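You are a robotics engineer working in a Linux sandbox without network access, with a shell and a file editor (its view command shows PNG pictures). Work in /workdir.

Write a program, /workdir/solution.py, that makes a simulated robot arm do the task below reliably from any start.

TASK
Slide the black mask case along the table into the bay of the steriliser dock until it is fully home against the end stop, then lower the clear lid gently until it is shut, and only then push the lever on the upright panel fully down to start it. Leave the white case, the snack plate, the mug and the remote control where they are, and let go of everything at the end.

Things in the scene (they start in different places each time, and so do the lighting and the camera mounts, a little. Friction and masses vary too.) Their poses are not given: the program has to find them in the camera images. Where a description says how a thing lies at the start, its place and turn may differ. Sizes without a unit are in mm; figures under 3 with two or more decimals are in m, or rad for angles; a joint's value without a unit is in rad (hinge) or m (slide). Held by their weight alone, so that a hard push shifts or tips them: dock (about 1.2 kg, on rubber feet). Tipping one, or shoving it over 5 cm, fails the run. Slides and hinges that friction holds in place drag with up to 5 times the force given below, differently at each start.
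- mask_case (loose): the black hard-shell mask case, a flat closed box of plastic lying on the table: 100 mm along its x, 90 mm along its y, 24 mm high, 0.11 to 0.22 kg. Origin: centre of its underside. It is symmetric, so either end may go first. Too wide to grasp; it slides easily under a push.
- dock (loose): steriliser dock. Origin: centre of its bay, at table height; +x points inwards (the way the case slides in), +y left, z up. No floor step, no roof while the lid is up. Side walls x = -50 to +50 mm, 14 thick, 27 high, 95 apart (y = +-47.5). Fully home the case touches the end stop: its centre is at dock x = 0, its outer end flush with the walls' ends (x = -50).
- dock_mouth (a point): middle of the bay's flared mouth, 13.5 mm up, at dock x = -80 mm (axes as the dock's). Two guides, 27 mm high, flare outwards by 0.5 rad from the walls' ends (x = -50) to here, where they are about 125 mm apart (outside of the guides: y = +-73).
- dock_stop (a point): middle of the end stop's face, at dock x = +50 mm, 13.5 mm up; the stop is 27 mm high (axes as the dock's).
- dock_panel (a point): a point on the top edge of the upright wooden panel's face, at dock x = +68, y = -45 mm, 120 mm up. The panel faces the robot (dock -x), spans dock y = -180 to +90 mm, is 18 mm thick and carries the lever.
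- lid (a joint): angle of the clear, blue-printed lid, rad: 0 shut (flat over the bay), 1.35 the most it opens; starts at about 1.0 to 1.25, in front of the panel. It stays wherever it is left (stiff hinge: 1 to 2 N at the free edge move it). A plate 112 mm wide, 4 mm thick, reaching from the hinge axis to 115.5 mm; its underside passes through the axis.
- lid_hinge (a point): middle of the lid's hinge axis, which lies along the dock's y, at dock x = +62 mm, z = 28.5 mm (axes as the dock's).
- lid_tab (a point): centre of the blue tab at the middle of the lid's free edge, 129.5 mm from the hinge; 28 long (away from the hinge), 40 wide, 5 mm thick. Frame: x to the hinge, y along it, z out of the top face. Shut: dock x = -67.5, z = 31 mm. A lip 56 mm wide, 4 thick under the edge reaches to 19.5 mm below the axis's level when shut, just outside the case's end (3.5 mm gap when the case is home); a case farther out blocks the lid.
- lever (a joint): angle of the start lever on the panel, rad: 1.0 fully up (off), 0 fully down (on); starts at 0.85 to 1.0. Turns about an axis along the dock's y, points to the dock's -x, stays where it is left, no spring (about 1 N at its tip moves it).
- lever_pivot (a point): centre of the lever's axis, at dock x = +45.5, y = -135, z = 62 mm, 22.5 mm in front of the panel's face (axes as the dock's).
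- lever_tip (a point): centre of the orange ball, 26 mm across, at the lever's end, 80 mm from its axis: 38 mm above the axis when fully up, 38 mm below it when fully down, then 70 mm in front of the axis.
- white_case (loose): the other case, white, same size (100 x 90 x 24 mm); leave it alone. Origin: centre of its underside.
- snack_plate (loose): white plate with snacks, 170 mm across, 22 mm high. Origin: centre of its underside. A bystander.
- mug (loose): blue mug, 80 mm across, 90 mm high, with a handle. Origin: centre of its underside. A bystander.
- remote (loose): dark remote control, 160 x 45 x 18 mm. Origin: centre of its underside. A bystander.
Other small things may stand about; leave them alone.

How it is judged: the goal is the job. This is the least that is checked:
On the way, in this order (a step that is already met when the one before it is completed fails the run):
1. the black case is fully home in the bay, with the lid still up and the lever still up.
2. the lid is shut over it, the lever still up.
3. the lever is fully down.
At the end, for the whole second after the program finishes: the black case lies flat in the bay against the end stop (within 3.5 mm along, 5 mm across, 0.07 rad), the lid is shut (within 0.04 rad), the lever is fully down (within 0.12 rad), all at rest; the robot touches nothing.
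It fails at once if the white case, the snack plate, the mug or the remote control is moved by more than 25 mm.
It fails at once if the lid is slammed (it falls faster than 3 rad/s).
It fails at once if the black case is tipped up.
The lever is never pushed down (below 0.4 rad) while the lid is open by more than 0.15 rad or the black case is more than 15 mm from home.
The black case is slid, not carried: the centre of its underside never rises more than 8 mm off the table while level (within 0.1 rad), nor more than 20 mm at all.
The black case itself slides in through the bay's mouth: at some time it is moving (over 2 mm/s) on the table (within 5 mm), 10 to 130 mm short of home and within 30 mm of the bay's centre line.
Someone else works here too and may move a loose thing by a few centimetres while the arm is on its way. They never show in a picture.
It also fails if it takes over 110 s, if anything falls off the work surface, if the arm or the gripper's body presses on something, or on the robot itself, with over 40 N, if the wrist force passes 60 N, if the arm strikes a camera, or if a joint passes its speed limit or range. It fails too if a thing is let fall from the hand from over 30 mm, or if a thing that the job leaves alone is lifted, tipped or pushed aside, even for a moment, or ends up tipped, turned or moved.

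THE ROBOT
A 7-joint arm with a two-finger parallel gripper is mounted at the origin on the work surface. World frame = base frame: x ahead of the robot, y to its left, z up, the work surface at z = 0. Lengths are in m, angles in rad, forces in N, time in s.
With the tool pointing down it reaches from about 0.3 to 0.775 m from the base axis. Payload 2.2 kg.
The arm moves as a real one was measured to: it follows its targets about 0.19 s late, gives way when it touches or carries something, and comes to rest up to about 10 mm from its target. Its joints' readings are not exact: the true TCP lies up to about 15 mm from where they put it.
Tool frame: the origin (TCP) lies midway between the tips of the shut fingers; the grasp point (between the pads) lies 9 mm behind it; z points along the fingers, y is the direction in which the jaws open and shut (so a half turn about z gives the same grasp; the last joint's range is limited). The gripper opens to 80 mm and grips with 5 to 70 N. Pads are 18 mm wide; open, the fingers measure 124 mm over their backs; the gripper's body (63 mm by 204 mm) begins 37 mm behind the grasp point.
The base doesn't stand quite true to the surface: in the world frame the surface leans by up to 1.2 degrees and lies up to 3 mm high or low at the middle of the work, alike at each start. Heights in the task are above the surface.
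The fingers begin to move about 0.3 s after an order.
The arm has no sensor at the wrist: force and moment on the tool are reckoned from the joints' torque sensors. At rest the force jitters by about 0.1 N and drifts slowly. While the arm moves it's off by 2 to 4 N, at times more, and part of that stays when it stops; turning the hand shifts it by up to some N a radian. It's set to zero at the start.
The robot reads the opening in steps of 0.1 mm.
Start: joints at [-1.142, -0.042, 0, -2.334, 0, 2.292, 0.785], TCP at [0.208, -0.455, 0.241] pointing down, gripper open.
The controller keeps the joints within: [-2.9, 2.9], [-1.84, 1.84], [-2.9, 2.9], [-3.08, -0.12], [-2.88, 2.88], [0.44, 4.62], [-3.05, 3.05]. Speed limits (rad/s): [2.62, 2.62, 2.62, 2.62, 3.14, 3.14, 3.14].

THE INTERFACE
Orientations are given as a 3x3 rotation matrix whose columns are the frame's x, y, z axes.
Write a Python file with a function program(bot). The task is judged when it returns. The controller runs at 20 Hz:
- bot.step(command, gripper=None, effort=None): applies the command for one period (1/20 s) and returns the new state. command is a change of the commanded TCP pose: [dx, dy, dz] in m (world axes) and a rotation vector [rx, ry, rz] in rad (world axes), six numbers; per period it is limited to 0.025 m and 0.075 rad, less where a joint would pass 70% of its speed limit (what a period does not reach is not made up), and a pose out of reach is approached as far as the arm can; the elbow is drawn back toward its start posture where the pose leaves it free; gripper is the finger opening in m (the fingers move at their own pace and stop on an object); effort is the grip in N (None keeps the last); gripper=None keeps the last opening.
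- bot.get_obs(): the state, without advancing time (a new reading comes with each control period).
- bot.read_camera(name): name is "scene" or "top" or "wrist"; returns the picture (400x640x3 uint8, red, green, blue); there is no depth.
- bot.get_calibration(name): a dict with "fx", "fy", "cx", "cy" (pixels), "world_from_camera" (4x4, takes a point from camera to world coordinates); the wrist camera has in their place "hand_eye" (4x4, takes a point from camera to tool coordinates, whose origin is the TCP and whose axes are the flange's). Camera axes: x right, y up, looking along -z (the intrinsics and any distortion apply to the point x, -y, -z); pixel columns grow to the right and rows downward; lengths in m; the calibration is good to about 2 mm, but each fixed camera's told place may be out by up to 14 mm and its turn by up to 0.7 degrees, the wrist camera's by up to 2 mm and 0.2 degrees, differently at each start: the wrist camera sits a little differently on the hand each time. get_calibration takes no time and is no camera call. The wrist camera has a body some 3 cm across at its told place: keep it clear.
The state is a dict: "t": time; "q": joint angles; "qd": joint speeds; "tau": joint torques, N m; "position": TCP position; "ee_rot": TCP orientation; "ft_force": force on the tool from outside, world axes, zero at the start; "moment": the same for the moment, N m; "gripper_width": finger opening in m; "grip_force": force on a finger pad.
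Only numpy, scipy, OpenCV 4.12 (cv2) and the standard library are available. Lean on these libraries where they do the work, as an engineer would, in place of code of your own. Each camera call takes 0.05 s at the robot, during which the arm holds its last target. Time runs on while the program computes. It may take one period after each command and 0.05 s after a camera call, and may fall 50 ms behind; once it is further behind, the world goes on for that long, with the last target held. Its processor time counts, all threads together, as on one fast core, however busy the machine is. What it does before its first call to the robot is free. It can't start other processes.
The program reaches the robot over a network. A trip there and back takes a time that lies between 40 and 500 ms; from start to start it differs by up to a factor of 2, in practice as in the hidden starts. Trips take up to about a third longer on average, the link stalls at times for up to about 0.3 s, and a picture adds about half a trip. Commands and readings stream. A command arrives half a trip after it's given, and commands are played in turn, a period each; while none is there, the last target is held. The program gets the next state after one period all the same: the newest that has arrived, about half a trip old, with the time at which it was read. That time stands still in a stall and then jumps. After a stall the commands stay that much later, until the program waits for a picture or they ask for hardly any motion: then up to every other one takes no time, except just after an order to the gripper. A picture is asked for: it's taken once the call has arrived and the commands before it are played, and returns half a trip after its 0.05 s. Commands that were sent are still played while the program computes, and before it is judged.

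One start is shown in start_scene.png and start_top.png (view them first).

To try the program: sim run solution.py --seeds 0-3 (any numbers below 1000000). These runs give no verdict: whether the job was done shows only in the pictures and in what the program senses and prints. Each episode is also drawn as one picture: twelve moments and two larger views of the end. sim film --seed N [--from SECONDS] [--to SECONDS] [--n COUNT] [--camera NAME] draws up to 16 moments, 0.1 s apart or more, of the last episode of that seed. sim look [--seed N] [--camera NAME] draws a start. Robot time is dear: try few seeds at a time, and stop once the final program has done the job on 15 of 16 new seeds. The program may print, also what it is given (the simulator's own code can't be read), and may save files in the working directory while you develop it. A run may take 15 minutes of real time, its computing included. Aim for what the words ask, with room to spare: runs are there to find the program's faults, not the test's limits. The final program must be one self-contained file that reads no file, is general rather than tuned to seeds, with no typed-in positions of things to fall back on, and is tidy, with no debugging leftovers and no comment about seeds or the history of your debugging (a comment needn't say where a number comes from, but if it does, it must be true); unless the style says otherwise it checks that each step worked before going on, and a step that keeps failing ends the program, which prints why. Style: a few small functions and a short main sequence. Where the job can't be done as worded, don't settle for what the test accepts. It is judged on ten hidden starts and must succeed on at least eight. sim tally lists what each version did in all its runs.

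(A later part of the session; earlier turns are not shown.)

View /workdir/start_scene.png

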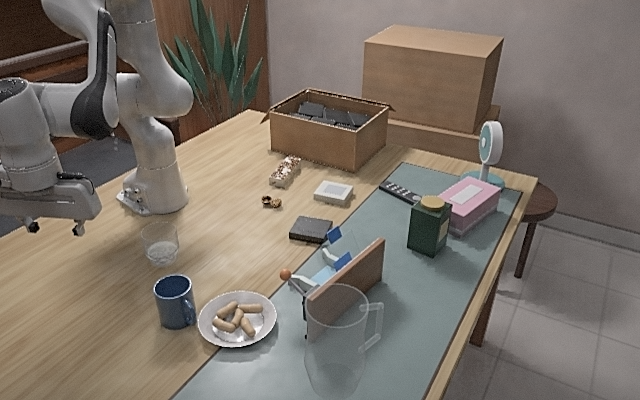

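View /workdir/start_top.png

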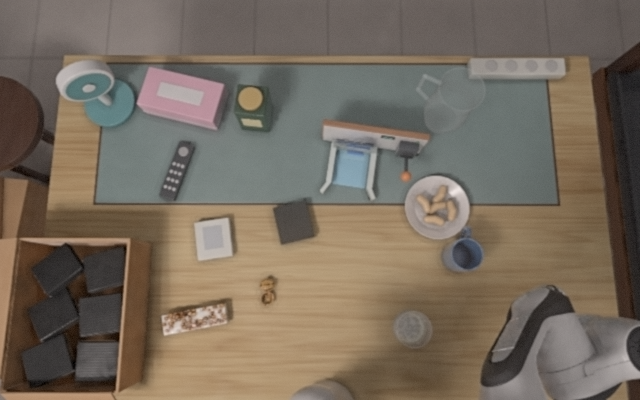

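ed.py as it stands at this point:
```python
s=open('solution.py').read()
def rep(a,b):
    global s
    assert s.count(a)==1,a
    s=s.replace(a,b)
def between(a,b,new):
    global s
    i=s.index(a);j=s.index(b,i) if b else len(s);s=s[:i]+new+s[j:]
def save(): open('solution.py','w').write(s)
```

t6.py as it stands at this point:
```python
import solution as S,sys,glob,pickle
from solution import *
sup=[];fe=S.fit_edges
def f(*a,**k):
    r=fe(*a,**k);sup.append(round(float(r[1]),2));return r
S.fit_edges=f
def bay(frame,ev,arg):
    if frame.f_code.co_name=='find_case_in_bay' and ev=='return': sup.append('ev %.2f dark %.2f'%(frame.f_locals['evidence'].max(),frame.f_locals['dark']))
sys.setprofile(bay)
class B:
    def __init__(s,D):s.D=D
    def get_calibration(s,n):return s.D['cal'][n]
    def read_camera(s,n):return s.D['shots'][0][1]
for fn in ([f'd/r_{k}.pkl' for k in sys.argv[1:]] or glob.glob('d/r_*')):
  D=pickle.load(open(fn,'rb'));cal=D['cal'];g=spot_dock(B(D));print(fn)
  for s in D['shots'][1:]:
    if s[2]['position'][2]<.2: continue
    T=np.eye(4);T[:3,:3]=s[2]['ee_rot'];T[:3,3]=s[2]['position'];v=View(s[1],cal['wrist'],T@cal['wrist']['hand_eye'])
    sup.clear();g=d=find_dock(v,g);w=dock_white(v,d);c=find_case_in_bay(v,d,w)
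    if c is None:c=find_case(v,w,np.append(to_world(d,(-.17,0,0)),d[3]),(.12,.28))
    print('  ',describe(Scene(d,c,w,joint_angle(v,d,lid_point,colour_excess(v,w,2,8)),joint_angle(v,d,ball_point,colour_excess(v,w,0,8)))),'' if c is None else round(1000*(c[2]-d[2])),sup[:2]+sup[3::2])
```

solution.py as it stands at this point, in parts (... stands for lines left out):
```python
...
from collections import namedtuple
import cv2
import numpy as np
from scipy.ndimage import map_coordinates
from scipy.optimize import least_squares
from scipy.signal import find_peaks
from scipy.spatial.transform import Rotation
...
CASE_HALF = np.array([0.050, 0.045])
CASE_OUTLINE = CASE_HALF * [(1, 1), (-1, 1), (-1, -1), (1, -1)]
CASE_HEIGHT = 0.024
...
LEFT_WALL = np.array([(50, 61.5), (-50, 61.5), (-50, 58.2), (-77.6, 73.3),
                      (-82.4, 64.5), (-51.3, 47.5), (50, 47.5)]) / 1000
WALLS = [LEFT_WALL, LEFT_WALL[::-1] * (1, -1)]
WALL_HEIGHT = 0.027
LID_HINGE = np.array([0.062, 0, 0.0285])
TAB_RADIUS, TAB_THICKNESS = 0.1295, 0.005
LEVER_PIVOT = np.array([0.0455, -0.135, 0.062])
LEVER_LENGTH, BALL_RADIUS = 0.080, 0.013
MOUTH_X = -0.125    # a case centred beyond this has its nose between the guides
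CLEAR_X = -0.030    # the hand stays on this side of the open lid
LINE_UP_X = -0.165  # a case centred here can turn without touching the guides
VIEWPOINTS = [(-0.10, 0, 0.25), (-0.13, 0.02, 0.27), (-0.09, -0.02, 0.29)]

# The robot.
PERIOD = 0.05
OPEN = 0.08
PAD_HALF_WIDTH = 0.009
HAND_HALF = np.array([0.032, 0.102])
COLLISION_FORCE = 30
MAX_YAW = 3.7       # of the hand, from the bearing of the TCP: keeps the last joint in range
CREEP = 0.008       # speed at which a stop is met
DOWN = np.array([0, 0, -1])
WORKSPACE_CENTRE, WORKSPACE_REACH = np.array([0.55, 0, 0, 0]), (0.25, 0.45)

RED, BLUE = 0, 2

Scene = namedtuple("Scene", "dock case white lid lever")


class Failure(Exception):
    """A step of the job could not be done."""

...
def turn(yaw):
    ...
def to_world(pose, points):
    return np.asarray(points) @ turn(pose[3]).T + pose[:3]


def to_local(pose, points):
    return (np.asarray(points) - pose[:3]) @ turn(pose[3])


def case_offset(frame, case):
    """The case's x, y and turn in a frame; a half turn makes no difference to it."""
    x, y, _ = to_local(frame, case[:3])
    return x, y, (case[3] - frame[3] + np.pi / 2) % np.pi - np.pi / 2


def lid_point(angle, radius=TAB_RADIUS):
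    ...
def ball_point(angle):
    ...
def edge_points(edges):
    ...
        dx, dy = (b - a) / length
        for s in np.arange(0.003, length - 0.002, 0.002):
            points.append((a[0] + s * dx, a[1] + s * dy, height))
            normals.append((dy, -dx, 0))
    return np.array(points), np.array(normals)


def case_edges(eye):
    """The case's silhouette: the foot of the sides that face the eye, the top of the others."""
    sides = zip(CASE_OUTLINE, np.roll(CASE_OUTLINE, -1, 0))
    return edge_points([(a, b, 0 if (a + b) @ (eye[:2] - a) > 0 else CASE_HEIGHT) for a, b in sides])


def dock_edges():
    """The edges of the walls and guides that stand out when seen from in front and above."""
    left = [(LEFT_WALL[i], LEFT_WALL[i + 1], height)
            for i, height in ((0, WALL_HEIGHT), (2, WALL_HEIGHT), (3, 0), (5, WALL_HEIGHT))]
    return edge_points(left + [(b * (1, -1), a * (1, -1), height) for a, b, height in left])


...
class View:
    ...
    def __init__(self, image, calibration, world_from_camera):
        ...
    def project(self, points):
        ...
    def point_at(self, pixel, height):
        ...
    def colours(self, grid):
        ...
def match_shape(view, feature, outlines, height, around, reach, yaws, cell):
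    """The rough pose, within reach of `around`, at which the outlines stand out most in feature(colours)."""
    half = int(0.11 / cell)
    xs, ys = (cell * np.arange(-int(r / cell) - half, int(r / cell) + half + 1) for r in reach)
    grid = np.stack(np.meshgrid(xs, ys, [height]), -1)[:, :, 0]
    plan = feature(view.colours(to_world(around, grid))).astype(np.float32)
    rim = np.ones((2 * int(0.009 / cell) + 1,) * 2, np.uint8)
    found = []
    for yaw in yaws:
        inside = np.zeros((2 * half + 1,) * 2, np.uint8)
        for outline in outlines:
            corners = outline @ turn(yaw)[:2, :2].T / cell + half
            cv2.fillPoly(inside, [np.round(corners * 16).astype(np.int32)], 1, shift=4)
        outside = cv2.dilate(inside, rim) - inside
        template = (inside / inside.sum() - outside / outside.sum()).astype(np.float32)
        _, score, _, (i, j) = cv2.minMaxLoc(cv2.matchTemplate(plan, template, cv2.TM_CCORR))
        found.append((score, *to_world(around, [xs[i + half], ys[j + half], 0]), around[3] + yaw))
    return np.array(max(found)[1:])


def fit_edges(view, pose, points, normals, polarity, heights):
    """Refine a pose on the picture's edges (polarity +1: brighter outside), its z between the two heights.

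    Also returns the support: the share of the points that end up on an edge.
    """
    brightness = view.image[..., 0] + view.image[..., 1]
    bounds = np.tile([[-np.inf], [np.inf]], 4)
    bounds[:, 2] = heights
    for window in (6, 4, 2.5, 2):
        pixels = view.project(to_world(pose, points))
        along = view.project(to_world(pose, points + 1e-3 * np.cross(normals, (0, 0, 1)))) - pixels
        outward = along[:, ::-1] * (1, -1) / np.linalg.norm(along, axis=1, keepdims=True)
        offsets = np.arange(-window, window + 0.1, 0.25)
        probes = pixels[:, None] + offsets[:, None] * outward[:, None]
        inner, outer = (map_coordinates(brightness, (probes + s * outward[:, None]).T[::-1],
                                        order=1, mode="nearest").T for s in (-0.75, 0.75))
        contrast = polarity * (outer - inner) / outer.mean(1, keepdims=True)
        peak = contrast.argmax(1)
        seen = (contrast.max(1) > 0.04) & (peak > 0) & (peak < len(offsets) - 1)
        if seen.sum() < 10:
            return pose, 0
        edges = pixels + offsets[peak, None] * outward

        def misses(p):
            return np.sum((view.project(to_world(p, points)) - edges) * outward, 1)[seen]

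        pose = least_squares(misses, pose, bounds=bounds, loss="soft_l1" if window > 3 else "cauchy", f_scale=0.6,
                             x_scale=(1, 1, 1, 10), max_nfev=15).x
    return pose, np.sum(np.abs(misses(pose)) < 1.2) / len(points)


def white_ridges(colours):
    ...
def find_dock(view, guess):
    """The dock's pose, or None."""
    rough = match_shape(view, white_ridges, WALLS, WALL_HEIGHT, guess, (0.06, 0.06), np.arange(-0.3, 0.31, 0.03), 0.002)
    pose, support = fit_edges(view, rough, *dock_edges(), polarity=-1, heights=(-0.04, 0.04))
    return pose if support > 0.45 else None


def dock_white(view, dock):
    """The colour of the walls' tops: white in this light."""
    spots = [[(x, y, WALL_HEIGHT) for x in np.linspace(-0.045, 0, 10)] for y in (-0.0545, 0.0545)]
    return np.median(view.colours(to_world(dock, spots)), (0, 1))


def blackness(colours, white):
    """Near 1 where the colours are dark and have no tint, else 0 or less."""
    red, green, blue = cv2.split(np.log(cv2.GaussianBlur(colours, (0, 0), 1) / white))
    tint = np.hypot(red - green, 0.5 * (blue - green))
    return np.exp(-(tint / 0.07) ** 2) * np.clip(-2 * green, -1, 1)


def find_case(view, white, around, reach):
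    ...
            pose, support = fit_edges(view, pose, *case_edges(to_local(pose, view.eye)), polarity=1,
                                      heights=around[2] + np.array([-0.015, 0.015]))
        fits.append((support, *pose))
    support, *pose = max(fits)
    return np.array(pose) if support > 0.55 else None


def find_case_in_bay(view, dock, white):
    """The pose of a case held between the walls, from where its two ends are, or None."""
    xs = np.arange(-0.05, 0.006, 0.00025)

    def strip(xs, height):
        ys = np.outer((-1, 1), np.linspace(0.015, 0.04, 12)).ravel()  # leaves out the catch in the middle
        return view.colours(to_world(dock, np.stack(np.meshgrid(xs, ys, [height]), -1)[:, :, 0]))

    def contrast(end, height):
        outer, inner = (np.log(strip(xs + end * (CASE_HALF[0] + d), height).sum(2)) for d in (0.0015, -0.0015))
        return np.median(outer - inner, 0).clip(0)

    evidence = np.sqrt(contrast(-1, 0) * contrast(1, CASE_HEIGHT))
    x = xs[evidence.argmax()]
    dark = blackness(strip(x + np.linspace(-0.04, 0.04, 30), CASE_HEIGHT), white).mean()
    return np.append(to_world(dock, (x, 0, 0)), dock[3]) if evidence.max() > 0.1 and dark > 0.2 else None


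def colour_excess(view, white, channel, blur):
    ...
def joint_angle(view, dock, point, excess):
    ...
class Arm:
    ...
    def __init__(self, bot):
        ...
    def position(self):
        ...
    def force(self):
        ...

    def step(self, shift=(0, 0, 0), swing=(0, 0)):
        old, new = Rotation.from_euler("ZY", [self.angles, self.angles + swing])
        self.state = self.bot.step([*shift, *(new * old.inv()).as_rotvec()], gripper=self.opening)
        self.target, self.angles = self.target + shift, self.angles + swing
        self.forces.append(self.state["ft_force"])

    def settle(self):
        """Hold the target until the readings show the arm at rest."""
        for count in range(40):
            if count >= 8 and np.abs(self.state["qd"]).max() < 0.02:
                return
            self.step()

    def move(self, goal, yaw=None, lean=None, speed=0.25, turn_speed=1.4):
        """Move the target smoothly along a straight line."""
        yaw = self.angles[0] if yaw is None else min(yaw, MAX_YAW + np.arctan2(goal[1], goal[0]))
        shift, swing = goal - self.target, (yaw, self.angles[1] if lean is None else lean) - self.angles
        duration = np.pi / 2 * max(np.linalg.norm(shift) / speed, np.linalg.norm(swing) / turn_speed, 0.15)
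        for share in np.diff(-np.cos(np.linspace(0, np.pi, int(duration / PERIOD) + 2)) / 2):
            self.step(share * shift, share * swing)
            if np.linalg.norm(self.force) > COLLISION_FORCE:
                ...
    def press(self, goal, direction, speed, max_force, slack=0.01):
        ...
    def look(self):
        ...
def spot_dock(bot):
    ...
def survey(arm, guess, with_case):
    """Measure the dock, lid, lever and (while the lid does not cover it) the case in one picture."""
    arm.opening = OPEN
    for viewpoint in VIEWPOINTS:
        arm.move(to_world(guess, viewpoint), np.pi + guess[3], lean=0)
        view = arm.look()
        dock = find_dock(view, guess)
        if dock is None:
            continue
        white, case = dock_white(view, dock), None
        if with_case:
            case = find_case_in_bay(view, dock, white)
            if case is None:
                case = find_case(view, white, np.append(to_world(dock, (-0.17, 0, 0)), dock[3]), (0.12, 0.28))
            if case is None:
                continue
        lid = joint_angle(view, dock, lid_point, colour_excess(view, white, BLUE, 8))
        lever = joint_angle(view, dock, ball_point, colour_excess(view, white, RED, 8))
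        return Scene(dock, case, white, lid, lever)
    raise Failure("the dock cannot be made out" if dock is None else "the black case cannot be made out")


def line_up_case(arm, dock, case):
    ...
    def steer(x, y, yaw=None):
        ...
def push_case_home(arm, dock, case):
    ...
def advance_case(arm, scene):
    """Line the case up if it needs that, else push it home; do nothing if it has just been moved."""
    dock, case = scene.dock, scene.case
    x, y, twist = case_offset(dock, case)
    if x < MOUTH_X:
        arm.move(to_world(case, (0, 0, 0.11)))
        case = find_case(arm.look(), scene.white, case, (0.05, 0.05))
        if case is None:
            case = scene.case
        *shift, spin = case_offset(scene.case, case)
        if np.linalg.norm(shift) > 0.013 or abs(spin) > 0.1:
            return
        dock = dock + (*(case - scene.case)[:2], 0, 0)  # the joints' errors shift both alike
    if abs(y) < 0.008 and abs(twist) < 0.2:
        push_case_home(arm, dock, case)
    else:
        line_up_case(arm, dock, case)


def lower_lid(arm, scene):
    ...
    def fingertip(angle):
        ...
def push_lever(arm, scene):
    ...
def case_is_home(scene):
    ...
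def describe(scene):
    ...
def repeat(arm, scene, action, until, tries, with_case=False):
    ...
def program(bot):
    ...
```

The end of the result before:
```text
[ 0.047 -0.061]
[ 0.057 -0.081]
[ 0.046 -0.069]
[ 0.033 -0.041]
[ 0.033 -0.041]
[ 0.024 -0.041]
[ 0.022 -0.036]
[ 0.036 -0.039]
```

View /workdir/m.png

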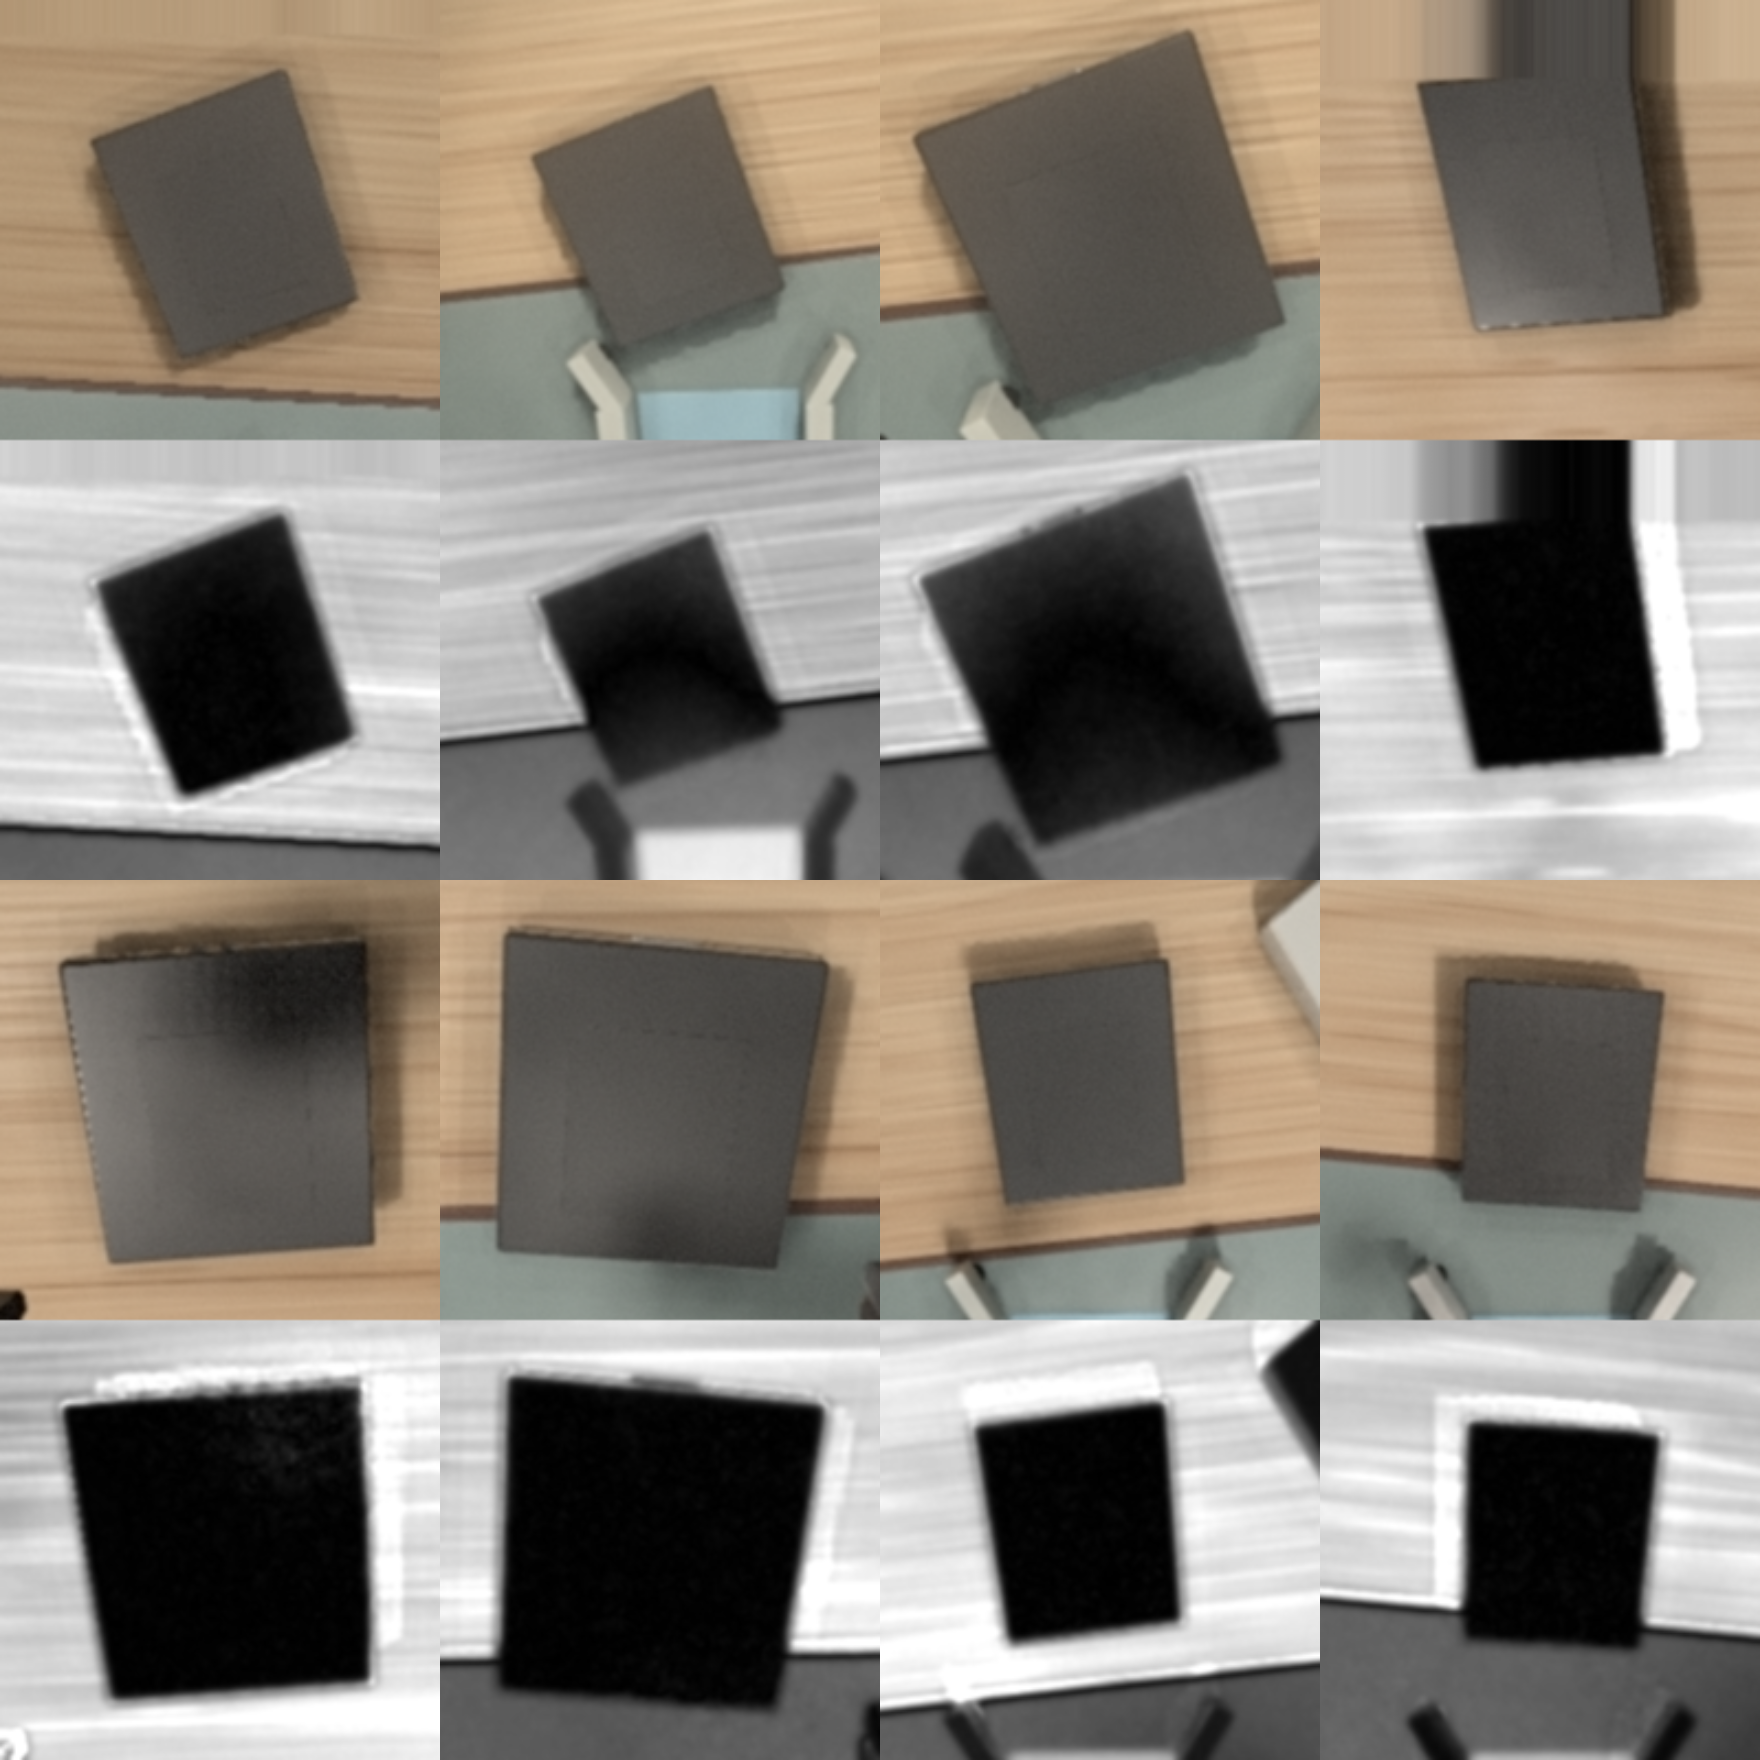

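```bash
cd /workdir; python3 - <<'E' &&
from ed import *
between('def case_edges','def dock_edges','''def case_edges():
    """The edges of the case's top face."""
    return edge_points([(a, b, CASE_HEIGHT) for a, b in zip(CASE_OUTLINE, np.roll(CASE_OUTLINE, -1, 0))])


''')
rep('def fit_edges(view, pose, points, normals, polarity, heights):','def fit_edges(view, relief, pose, points, normals, heights):')
rep("Refine a pose on the picture's edges (polarity +1: brighter outside), its z between the two heights.","Refine a pose, its z between two heights, on the edges in relief: a picture that is higher outside the thing.")
rep('    brightness = view.image[..., 0] + view.image[..., 1]\n','')
rep('map_coordinates(brightness, (probes','map_coordinates(relief, (probes')
rep('polarity * (outer - inner) / outer.mean(1, keepdims=True)','outer - inner')
rep('contrast.max(1) > 0.04','contrast.max(1) > 0.03')
rep('fit_edges(view, rough, *dock_edges(), polarity=-1, heights=(-0.04, 0.04))','fit_edges(view, -view.image[..., :2].sum(2) / 400, rough, *dock_edges(), heights=(-0.04, 0.04))')
between('def blackness','def find_case_in_bay','''def tint(colours, reference):
    """How far the colours' tint is from the reference's, whatever their brightness."""
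    red, green, blue = cv2.split(cv2.GaussianBlur(np.log(colours / reference), (0, 0), 0.7))
    return np.hypot(red - green, blue - green)


def blackness(colours, white):
    """Near 1 where the colours are dark and have no tint, else 0 or less."""
    return np.exp(-(tint(colours, white) / 0.09) ** 2) * np.clip(-2 * np.log(colours[..., 1] / white[1]), -1, 1)


def find_case(view, white, around, reach):
    """The pose of the black case on the open table, or None.

    Its shadow is as dark as it is, so the outline is fitted to where its tint ends.
    """
    rough = match_shape(view, lambda colours: blackness(colours, white), [CASE_OUTLINE], CASE_HEIGHT,
                        around, reach, np.arange(-0.8, 0.81, 0.08), 0.003)
    black = patch_colour(view, rough, np.linspace(-0.03, 0.03, 12), np.linspace(-0.03, 0.03, 12), CASE_HEIGHT)
    relief, fits = 3 * tint(view.image, black), []
    for quarter in (0, np.pi / 2):  # nearly square: the edges tell which side is the long one
        pose = match_shape(view, lambda colours: -tint(colours, black).clip(0, 0.12), [CASE_OUTLINE], CASE_HEIGHT,
                           rough, (0.02, 0.02), quarter + np.arange(-0.21, 0.22, 0.03), 0.002)
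        pose, support = fit_edges(view, relief, pose, *case_edges(), heights=around[2] + np.array([-0.02, 0.01]))
        fits.append((support, *pose))
    support, *pose = max(fits)
    return np.array(pose) if support > 0.55 else None


''')
between('def dock_white','def tint','''def patch_colour(view, pose, xs, ys, height):
    return np.median(view.colours(level_grid(pose, xs, ys, height)), (0, 1))


''')
rep('def case_offset','''def level_grid(pose, xs, ys, height):
    """World points of a level grid laid out in a frame: a row for each y, a column for each x."""
    return to_world(pose, np.stack(np.meshgrid(xs, ys, [height]), -1)[:, :, 0])


def case_offset''')
rep('''    grid = np.stack(np.meshgrid(xs, ys, [height]), -1)[:, :, 0]
    plan = feature(view.colours(to_world(around, grid)))''','''    plan = feature(view.colours(level_grid(around, xs, ys, height)))''')
rep('view.colours(to_world(dock, np.stack(np.meshgrid(xs, ys, [height]), -1)[:, :, 0]))','view.colours(level_grid(dock, xs, ys, height))')
rep('        white, case = dock_white(view, dock), None\n','''        white = patch_colour(view, dock, np.linspace(-0.045, 0, 10), (-0.0545, 0.0545), WALL_HEIGHT)  # the walls' tops
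        case = None
''')
rep('[(-0.10, 0, 0.25), (-0.13, 0.02, 0.27), (-0.09, -0.02, 0.29)]','[(-0.11, 0, 0.265), (-0.14, 0.02, 0.29), (-0.09, -0.02, 0.24)]')
between('    def settle','    def move','''    def settle(self):
        """Hold the target until the readings show the TCP at rest."""
        for count in range(40):
            before = self.state
            self.step()
            speed_limit = 0.004 * (self.state["t"] - before["t"])
            if count >= 7 and np.linalg.norm(self.position - before["position"]) < speed_limit:
                return

''')
rep('speed_limit = 0.004 *','allowed = REST_SPEED *');rep('< speed_limit','< allowed')
rep('DOWN = np','REST_SPEED = 0.005\nDOWN = np')
save()
E
cat > t6.py <<'E'
import solution as S,sys,glob,pickle,time
from solution import *
sup=[];fe=S.fit_edges
def f(*a,**k):
    r=fe(*a,**k);sup.append(round(float(r[1]),2));return r
S.fit_edges=f
def bay(frame,ev,arg):
    if frame.f_code.co_name=='find_case_in_bay' and ev=='return': sup.append('ev %.2f dark %.2f'%(frame.f_locals['evidence'].max(),frame.f_locals['dark']))
sys.setprofile(bay)
class B:
    def __init__(s,D):s.D=D
    def get_calibration(s,n):return s.D['cal'][n]
    def read_camera(s,n):return s.D['shots'][0][1]
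O=[]
for fn in ([f'd/r_{k}.pkl' for k in sys.argv[1:]] or sorted(glob.glob('d/r_*'))+glob.glob('d/v_*')):
  D=pickle.load(open(fn,'rb'));cal=D['cal'];g=spot_dock(B(D));print(fn)
  for s in D['shots'][1:]:
    if s[0]!='wrist':continue
    T=np.eye(4);T[:3,:3]=s[2]['ee_rot'];T[:3,3]=s[2]['position'];v=View(s[1],cal['wrist'],T@cal['wrist']['hand_eye']);sup.clear()
    if s[2]['position'][2]<.2:
        c2=find_case(v,w,c,(.05,.05));print('      near',None if c2 is None else ((c2-c)*1000).round(1),sup);c_=c2
    else:
        g=d=find_dock(v,g);w=patch_colour(v,d,np.linspace(-0.045, 0, 10), (-0.0545, 0.0545), WALL_HEIGHT);c=find_case_in_bay(v,d,w);inbay=c is not None
        if c is None:c=find_case(v,w,np.append(to_world(d,(-.17,0,0)),d[3]),(.12,.28))
        print('  ',describe(Scene(d,c,w,joint_angle(v,d,lid_point,colour_excess(v,w,2,8)),joint_angle(v,d,ball_point,colour_excess(v,w,0,8)))),'' if c is None else round(1000*(c[2]-d[2])),sup);c_=c
        if inbay:break
    if c_ is not None:
        im=cv2.resize(s[1][...,::-1],None,fx=2,fy=2)
        for q in v.project(to_world(c_,case_edges()[0]))[::2]:cv2.circle(im,tuple((q*2+.5).round().astype(int)),1,(0,255,0),-1)
        o=cv2.getRectSubPix(im,(400,400),tuple(map(float,v.project(c_[:3]+(0,0,.024))*2)));O.append(cv2.resize(o,(280,280),interpolation=cv2.INTER_AREA))
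O+=[O[0]*0]*(-len(O)%7);cv2.imwrite('m.png',np.vstack([np.hstack(O[i:i+7]) for i in range(0,len(O),7)]))
E
python3 t6.py
```

View /workdir/m.png

```text
d/r_135666.pkl
   lid at 1.18 rad, lever at 0.85 rad, case -160.2 mm, -62.4 mm and -0.06 rad from home -19 [0.93, 'ev 0.04 dark 0.01', 0.96, 0.56]
      near [-1.2  4.1  8.2 10.4] [0.78, 0.67]
   lid at 1.18 rad, lever at 0.84 rad, case -168.1 mm, -1.8 mm and 0.10 rad from home -20 [0.95, 'ev 0.03 dark 0.01', 0.91, 0.46]
      near [0.5 3.4 7.7 6.9] [0.74, 0.71]
   lid at 1.18 rad, lever at 0.84 rad, case 1.8 mm, -0.0 mm and 0.00 rad from home 0 [0.99, 'ev 0.48 dark 0.90']
d/r_275812.pkl
   lid at 1.12 rad, lever at 1.00 rad, case -143.9 mm, 174.4 mm and -0.10 rad from home -20 [0.79, 'ev 0.02 dark 0.01', 0.98, 0.69]
      near [ 2.1  1.7 10.  -8. ] [0.77, 0.7]
   lid at 1.11 rad, lever at 0.99 rad, case -144.7 mm, 174.4 mm and -0.10 rad from home -20 [0.82, 'ev 0.02 dark 0.01', 0.98, 0.64]
d/r_347554.pkl
   lid at 1.00 rad, lever at 0.88 rad, case -174.3 mm, -106.9 mm and 0.50 rad from home -17 [1.0, 'ev 0.03 dark 0.01', 1.0, 0.48]
      near [-2.   4.3  5.2  6.3] [0.77, 0.38]
   lid at 1.00 rad, lever at 0.95 rad, case -165.1 mm, -4.4 mm and 0.05 rad from home -20 [0.99, 'ev 0.04 dark 0.01', 0.84, 0.47]
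      near [0.3 3.2 7.2 6. ] [0.68, 0.63]
   lid at nan rad, lever at 0.95 rad, case -1.2 mm, 0.0 mm and 0.00 rad from home 0 [0.99, 'ev 0.26 dark 0.88']
d/r_455736.pkl
   lid at 1.13 rad, lever at 0.99 rad, case -181.0 mm, 168.0 mm and 0.37 rad from home -20 [0.81, 'ev 0.03 dark 0.01', 0.96, 0.63]
      near [ 3.8  1.2  7.1 -0. ] [0.87, 0.45]
   lid at 1.13 rad, lever at 0.99 rad, case -154.8 mm, 1.5 mm and -0.02 rad from home -18 [0.79, 'ev 0.03 dark 0.01', 0.91, 0.49]
      near [-0.2  3.2  7.6 11.3] [0.82, 0.74]
   lid at 1.13 rad, lever at 0.99 rad, case 0.0 mm, 0.0 mm and 0.00 rad from home 0 [0.93, 'ev 0.44 dark 0.98']
d/r_464995.pkl
   lid at 1.15 rad, lever at 0.88 rad, case -196.5 mm, -62.7 mm and 0.25 rad from home -13 [0.8, 'ev 0.02 dark 0.02', 0.93, 0.48]
      near [-0.4  2.4  2.5  7.1] [0.98, 0.18]
   lid at 1.14 rad, lever at 0.88 rad, case -196.5 mm, -62.7 mm and 0.25 rad from home -13 [0.8, 'ev 0.02 dark 0.01', 0.9, 0.46]
d/r_466840.pkl
   lid at 1.04 rad, lever at 0.90 rad, case -141.3 mm, -21.9 mm and 0.32 rad from home -12 [1.0, 'ev 0.02 dark 0.01', 0.88, 0.42]
      near [-2.2  2.   4.8 12.2] [0.82, 0.57]
   lid at 1.04 rad, lever at 0.89 rad, case -141.9 mm, -21.3 mm and 0.32 rad from home -13 [0.99, 'ev 0.02 dark 0.01', 0.81, 0.45]
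   lid at 1.04 rad, lever at 0.89 rad, case -141.0 mm, -21.9 mm and 0.32 rad from home -15 [1.0, 'ev 0.02 dark 0.01', 0.91, 0.45]
d/r_595251.pkl
   lid at 1.18 rad, lever at 0.86 rad, case -187.9 mm, -170.0 mm and -0.62 rad from home -19 [0.78, 'ev 0.02 dark 0.01', 1.0, 0.47]
      near [-1.1  6.7  6.9 13.8] [0.97, 0.14]
   lid at 1.18 rad, lever at 0.88 rad, case -154.8 mm, -3.1 mm and -0.04 rad from home -20 [0.79, 'ev 0.03 dark 0.00', 0.9, 0.49]
d/r_642748.pkl
   lid at 1.19 rad, lever at 0.96 rad, case -199.1 mm, -106.7 mm and 0.08 rad from home -18 [0.86, 'ev 0.04 dark 0.00', 0.81, 0.48]
      near [0.4 4.4 6.7 3.2] [0.97, 0.18]
   lid at 1.19 rad, lever at 0.96 rad, case -199.4 mm, -106.2 mm and 0.08 rad from home -18 [0.84, 'ev 0.03 dark 0.00', 0.94, 0.57]
d/r_873448.pkl
   lid at 1.02 rad, lever at 0.87 rad, case -156.8 mm, 145.5 mm and -0.53 rad from home -20 [0.82, 'ev 0.04 dark 0.01', 0.87, 0.59]
      near [2.1 1.9 9.3 0.4] [0.92, 0.67]
   lid at 1.01 rad, lever at 0.87 rad, case -162.8 mm, 2.6 mm and -0.07 rad from home -18 [0.79, 'ev 0.06 dark 0.01', 0.96, 0.43]
      near [0.5 3.7 8.5 5.6] [0.85, 0.66]
   lid at 1.01 rad, lever at 0.87 rad, case -1.0 mm, -0.0 mm and 0.00 rad from home 0 [0.97, 'ev 0.40 dark 0.91']
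d/r_921598.pkl
   lid at 1.22 rad, lever at 0.88 rad, case -166.5 mm, -42.2 mm and -0.52 rad from home -18 [0.77, 'ev 0.03 dark 0.01', 0.93, 0.61]
      near [16.9 -4.3  9.3  0.2] [0.84, 0.49]
      near [ 23.7  -4.    7.5 361.3] [0.75, 0.66]
d/v_473080.pkl
   lid at 1.02 rad, lever at 0.98 rad, case -176.8 mm, -25.0 mm and 0.00 rad from home -20 [1.0, 'ev 0.02 dark 0.01', 0.76, 0.0]
      near [  -5.9    4.1  -15.  1573.3] [0.57, 0.71]
```

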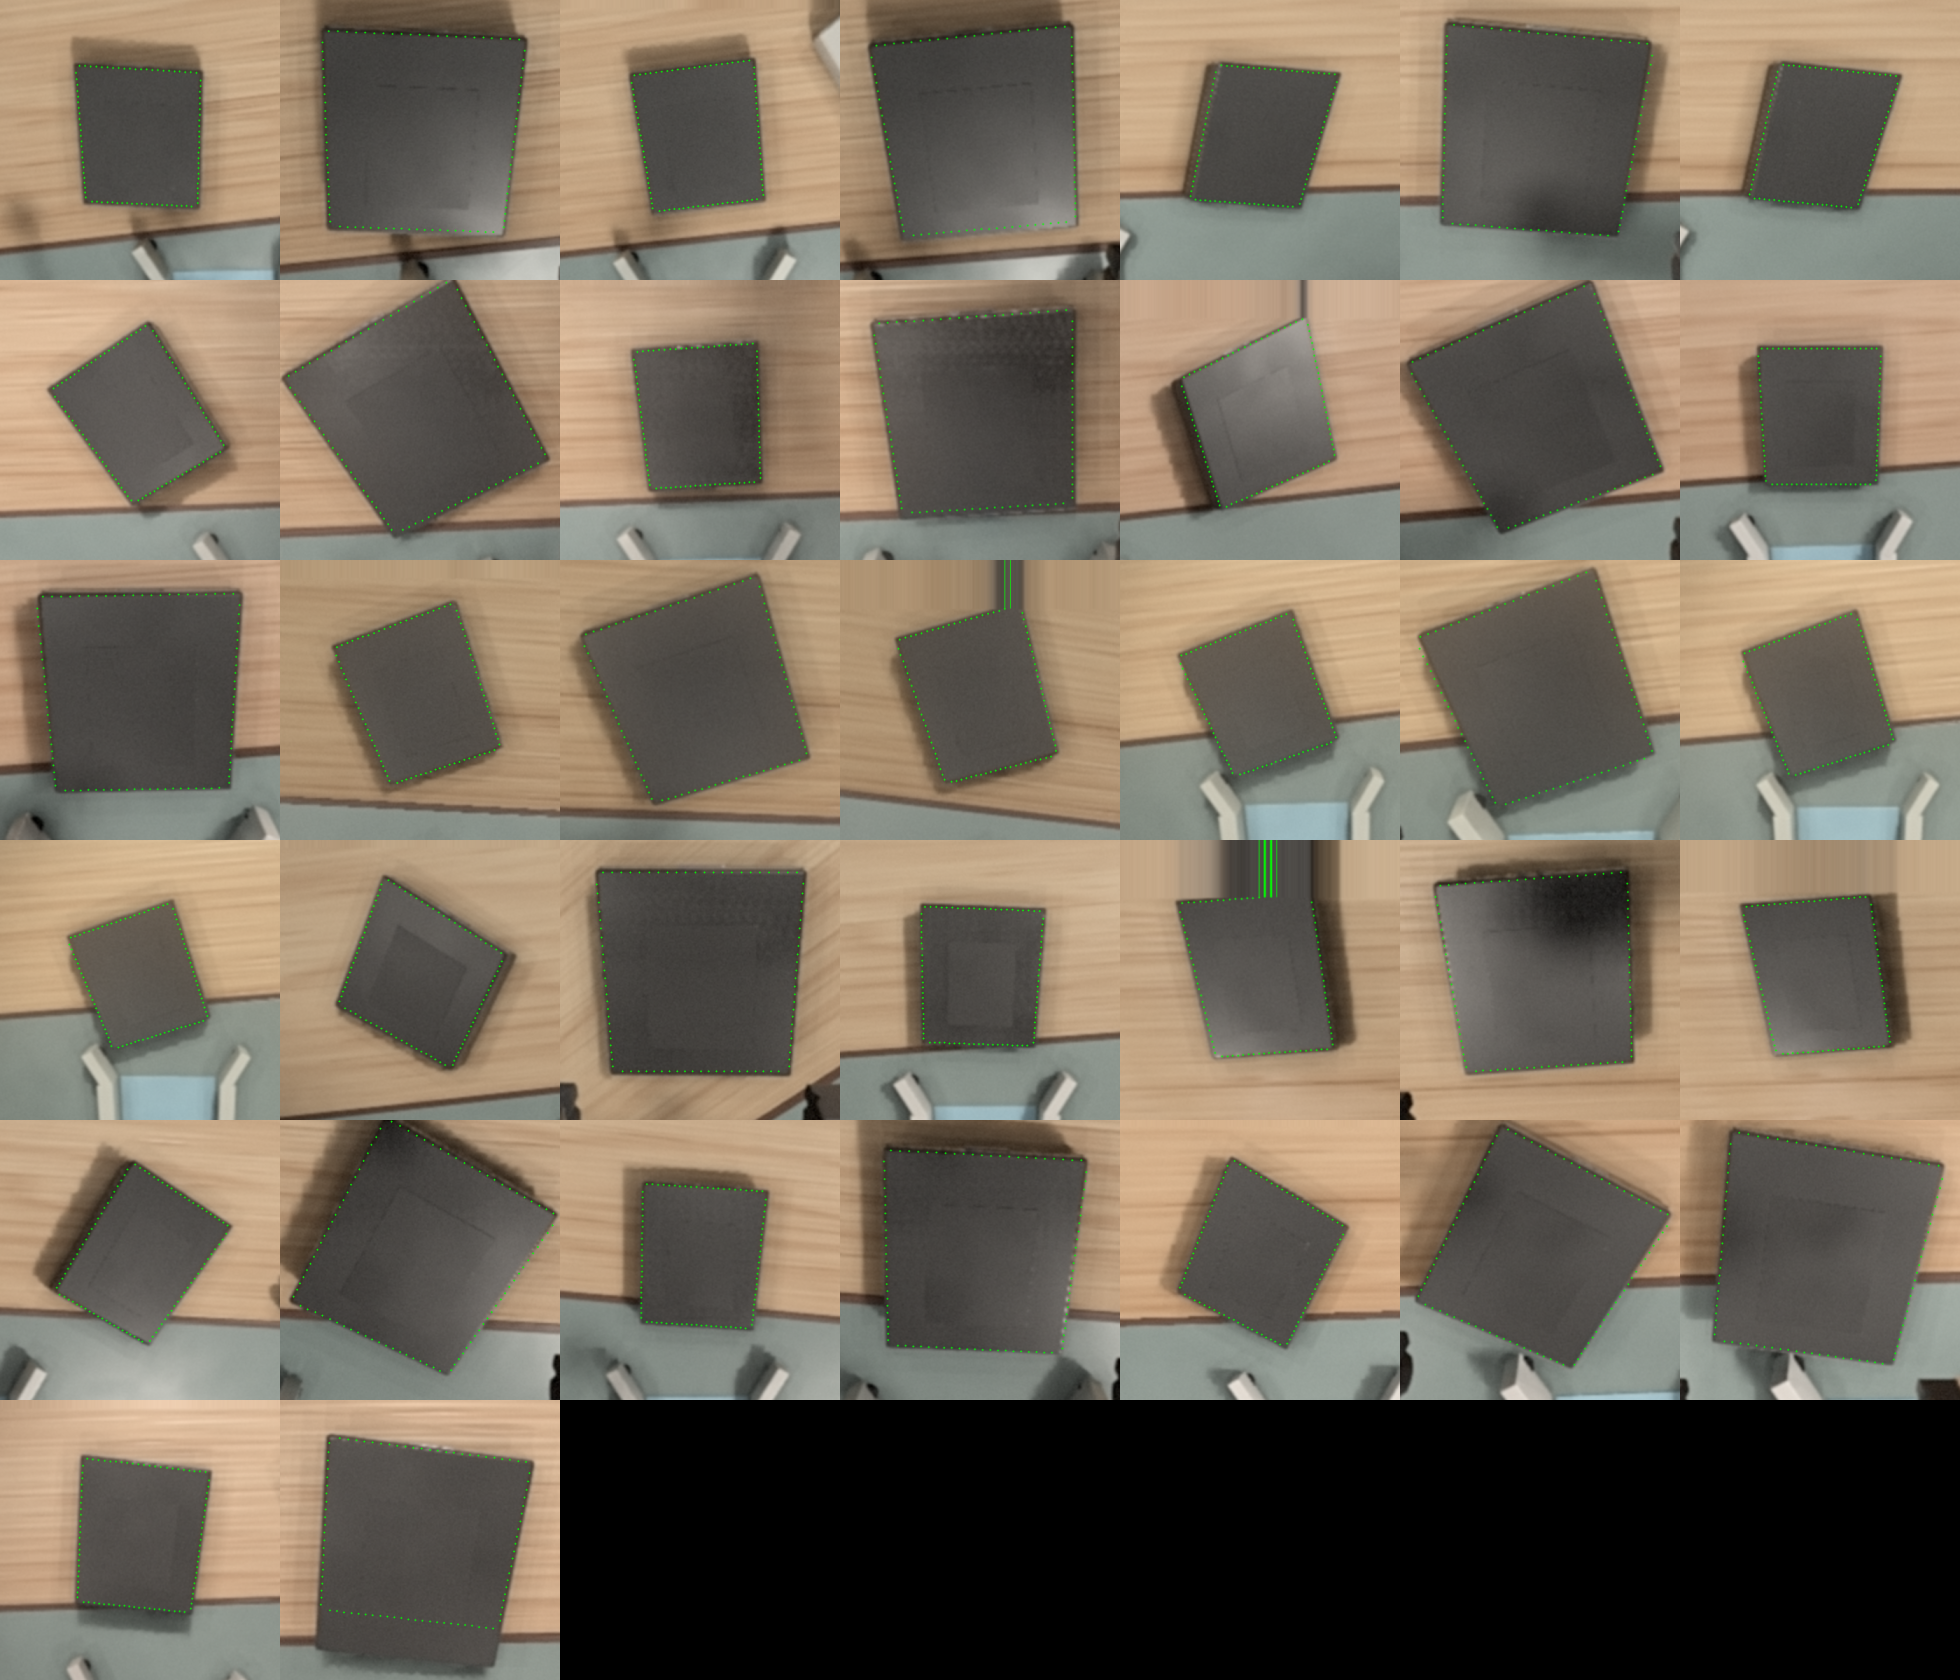

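```bash
cd /workdir; python3 - <<'E' &&
from ed import *
rep('normals, heights):','normals, heights, inset=0.0):')
rep("    Also returns the support:","    The edges show inset pixels inside their true place. Also returns the support:\n   ")
rep('edges = pixels + offsets[peak, None] * outward','edges = pixels + (offsets[peak, None] + inset) * outward')
rep('probes = pixels[:, None] + offsets[:, None] * outward[:, None]','probes = pixels[:, None] + (offsets[:, None] - inset) * outward[:, None]')
rep('(offsets[peak, None] + inset)','offsets[peak, None]')
rep('*case_edges(), heights=around[2] + np.array([-0.02, 0.01]))','*case_edges(), heights=around[2] + np.array([-0.012, 0.002]),\n                                  inset=TINT_BLEED)')
rep('RED, BLUE = 0, 2\n','# The pictures.\nRED, BLUE = 0, 2\nTINT_BLEED = 1.3    # pixels by which the table\'s tint spills over the dark case\'s edge\n')
rep('find_case(arm.look(), scene.white, case, (0.05, 0.05))','find_case(arm.look(), scene.white, np.array([*case[:2], dock[2], case[3]]), (0.05, 0.05))')
save()
E
sed -i 's/find_case(v,w,c,(.05,.05))/find_case(v,w,np.r_[c[:2],d[2],c[3]],(.05,.05))/' t6.py; python3 t6.py
```

```text
d/r_135666.pkl
   lid at 1.18 rad, lever at 0.85 rad, case -160.8 mm, -60.5 mm and -0.07 rad from home -10 [0.93, 'ev 0.04 dark 0.01', 0.97, 0.47]
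      near [-2.   2.3  2.6 11.3] [0.76, 0.48]
   lid at 1.18 rad, lever at 0.84 rad, case -168.1 mm, -1.5 mm and 0.10 rad from home -11 [0.95, 'ev 0.03 dark 0.01', 0.92, 0.49]
      near [-0.8  3.2  2.7  8.2] [0.73, 0.47]
   lid at 1.18 rad, lever at 0.84 rad, case 1.8 mm, -0.0 mm and 0.00 rad from home 0 [0.99, 'ev 0.48 dark 0.90']
d/r_275812.pkl
   lid at 1.12 rad, lever at 1.00 rad, case -144.8 mm, 170.0 mm and -0.10 rad from home -11 [0.79, 'ev 0.02 dark 0.01', 0.96, 0.51]
      near [ 1.6  6.1  5.  -8.8] [0.72, 0.43]
   lid at 1.11 rad, lever at 0.99 rad, case -145.3 mm, 169.7 mm and -0.10 rad from home -11 [0.82, 'ev 0.02 dark 0.01', 0.98, 0.51]
d/r_347554.pkl
   lid at 1.00 rad, lever at 0.88 rad, case -174.9 mm, -103.7 mm and 0.50 rad from home -8 [1.0, 'ev 0.03 dark 0.01', 1.0, 0.47]
      near [-2.7  1.2  0.1  6.9] [0.8, 0.37]
   lid at 1.00 rad, lever at 0.95 rad, case -165.2 mm, -4.1 mm and 0.04 rad from home -11 [0.99, 'ev 0.04 dark 0.01', 0.86, 0.45]
      near [-0.9  3.1  2.3  6.1] [0.68, 0.15]
   lid at nan rad, lever at 0.95 rad, case -1.2 mm, 0.0 mm and 0.00 rad from home 0 [0.99, 'ev 0.26 dark 0.88']
d/r_455736.pkl
   lid at 1.13 rad, lever at 0.99 rad, case -180.8 mm, 164.3 mm and 0.37 rad from home -12 [0.81, 'ev 0.03 dark 0.01', 0.96, 0.47]
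      near [2.4 5.  2.6 1.1] [0.88, 0.43]
   lid at 1.13 rad, lever at 0.99 rad, case -155.1 mm, 1.7 mm and -0.01 rad from home -8 [0.79, 'ev 0.03 dark 0.01', 0.9, 0.5]
      near [-1.1  3.2  1.3 10.1] [0.82, 0.42]
   lid at 1.13 rad, lever at 0.99 rad, case 0.0 mm, 0.0 mm and 0.00 rad from home 0 [0.93, 'ev 0.44 dark 0.98']
d/r_464995.pkl
   lid at 1.15 rad, lever at 0.88 rad, case -196.2 mm, -61.1 mm and 0.25 rad from home -5 [0.8, 'ev 0.02 dark 0.02', 0.88, 0.2]
      near [-1.8  0.8 -1.8  9.5] [0.98, 0.46]
   lid at 1.14 rad, lever at 0.88 rad, case -195.7 mm, -61.1 mm and 0.25 rad from home -4 [0.8, 'ev 0.02 dark 0.01', 0.86, 0.41]
d/r_466840.pkl
   lid at 1.04 rad, lever at 0.90 rad, case -142.6 mm, -20.3 mm and 0.32 rad from home -4 [1.0, 'ev 0.02 dark 0.01', 0.86, 0.4]
      near [-2.2  0.6  0.3 12.1] [0.8, 0.36]
   lid at 1.04 rad, lever at 0.89 rad, case -142.7 mm, -20.6 mm and 0.32 rad from home -4 [0.99, 'ev 0.02 dark 0.01', 0.85, 0.23]
   lid at 1.04 rad, lever at 0.89 rad, case -142.7 mm, -20.3 mm and 0.32 rad from home -4 [1.0, 'ev 0.02 dark 0.01', 0.9, 0.46]
d/r_595251.pkl
   lid at 1.18 rad, lever at 0.86 rad, case -187.8 mm, -165.2 mm and -0.62 rad from home -10 [0.78, 'ev 0.02 dark 0.01', 0.99, 0.47]
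      near [-2.3  2.6  1.7 13.1] [0.97, 0.48]
   lid at 1.18 rad, lever at 0.88 rad, case -155.0 mm, -2.9 mm and -0.04 rad from home -10 [0.79, 'ev 0.03 dark 0.00', 0.89, 0.47]
d/r_642748.pkl
   lid at 1.19 rad, lever at 0.96 rad, case -198.5 mm, -103.7 mm and 0.08 rad from home -10 [0.86, 'ev 0.04 dark 0.00', 0.76, 0.48]
      near [-1.5  1.6  2.6 -1.1] [0.98, 0.49]
   lid at 1.19 rad, lever at 0.96 rad, case -198.8 mm, -103.4 mm and 0.08 rad from home -10 [0.84, 'ev 0.03 dark 0.00', 0.9, 0.48]
d/r_873448.pkl
   lid at 1.02 rad, lever at 0.87 rad, case -157.3 mm, 141.9 mm and -0.53 rad from home -12 [0.82, 'ev 0.04 dark 0.01', 0.81, 0.43]
      near [1.  5.5 4.6 2.6] [0.91, 0.42]
   lid at 1.01 rad, lever at 0.87 rad, case -163.0 mm, 2.6 mm and -0.07 rad from home -9 [0.79, 'ev 0.06 dark 0.01', 0.92, 0.5]
      near [-0.6  3.6  3.1  5. ] [0.84, 0.43]
   lid at 1.01 rad, lever at 0.87 rad, case -1.0 mm, -0.0 mm and 0.00 rad from home 0 [0.97, 'ev 0.40 dark 0.91']
d/r_921598.pkl
   lid at 1.22 rad, lever at 0.88 rad, case -166.6 mm, -40.7 mm and -0.53 rad from home -9 [0.77, 'ev 0.03 dark 0.01', 0.92, 0.47]
      near [15.5 -5.7  3.7  0.5] [0.86, 0.48]
      near [ 22.6  -5.5   1.9 361.8] [0.72, 0.41]
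d/v_473080.pkl
   lid at 1.02 rad, lever at 0.98 rad, case -176.9 mm, -25.1 mm and 0.00 rad from home -12 [1.0, 'ev 0.02 dark 0.01', 0.75, 0.0]
      near [-1.1  3.6  7.8 -0.1] [0.81, 0.47]
```

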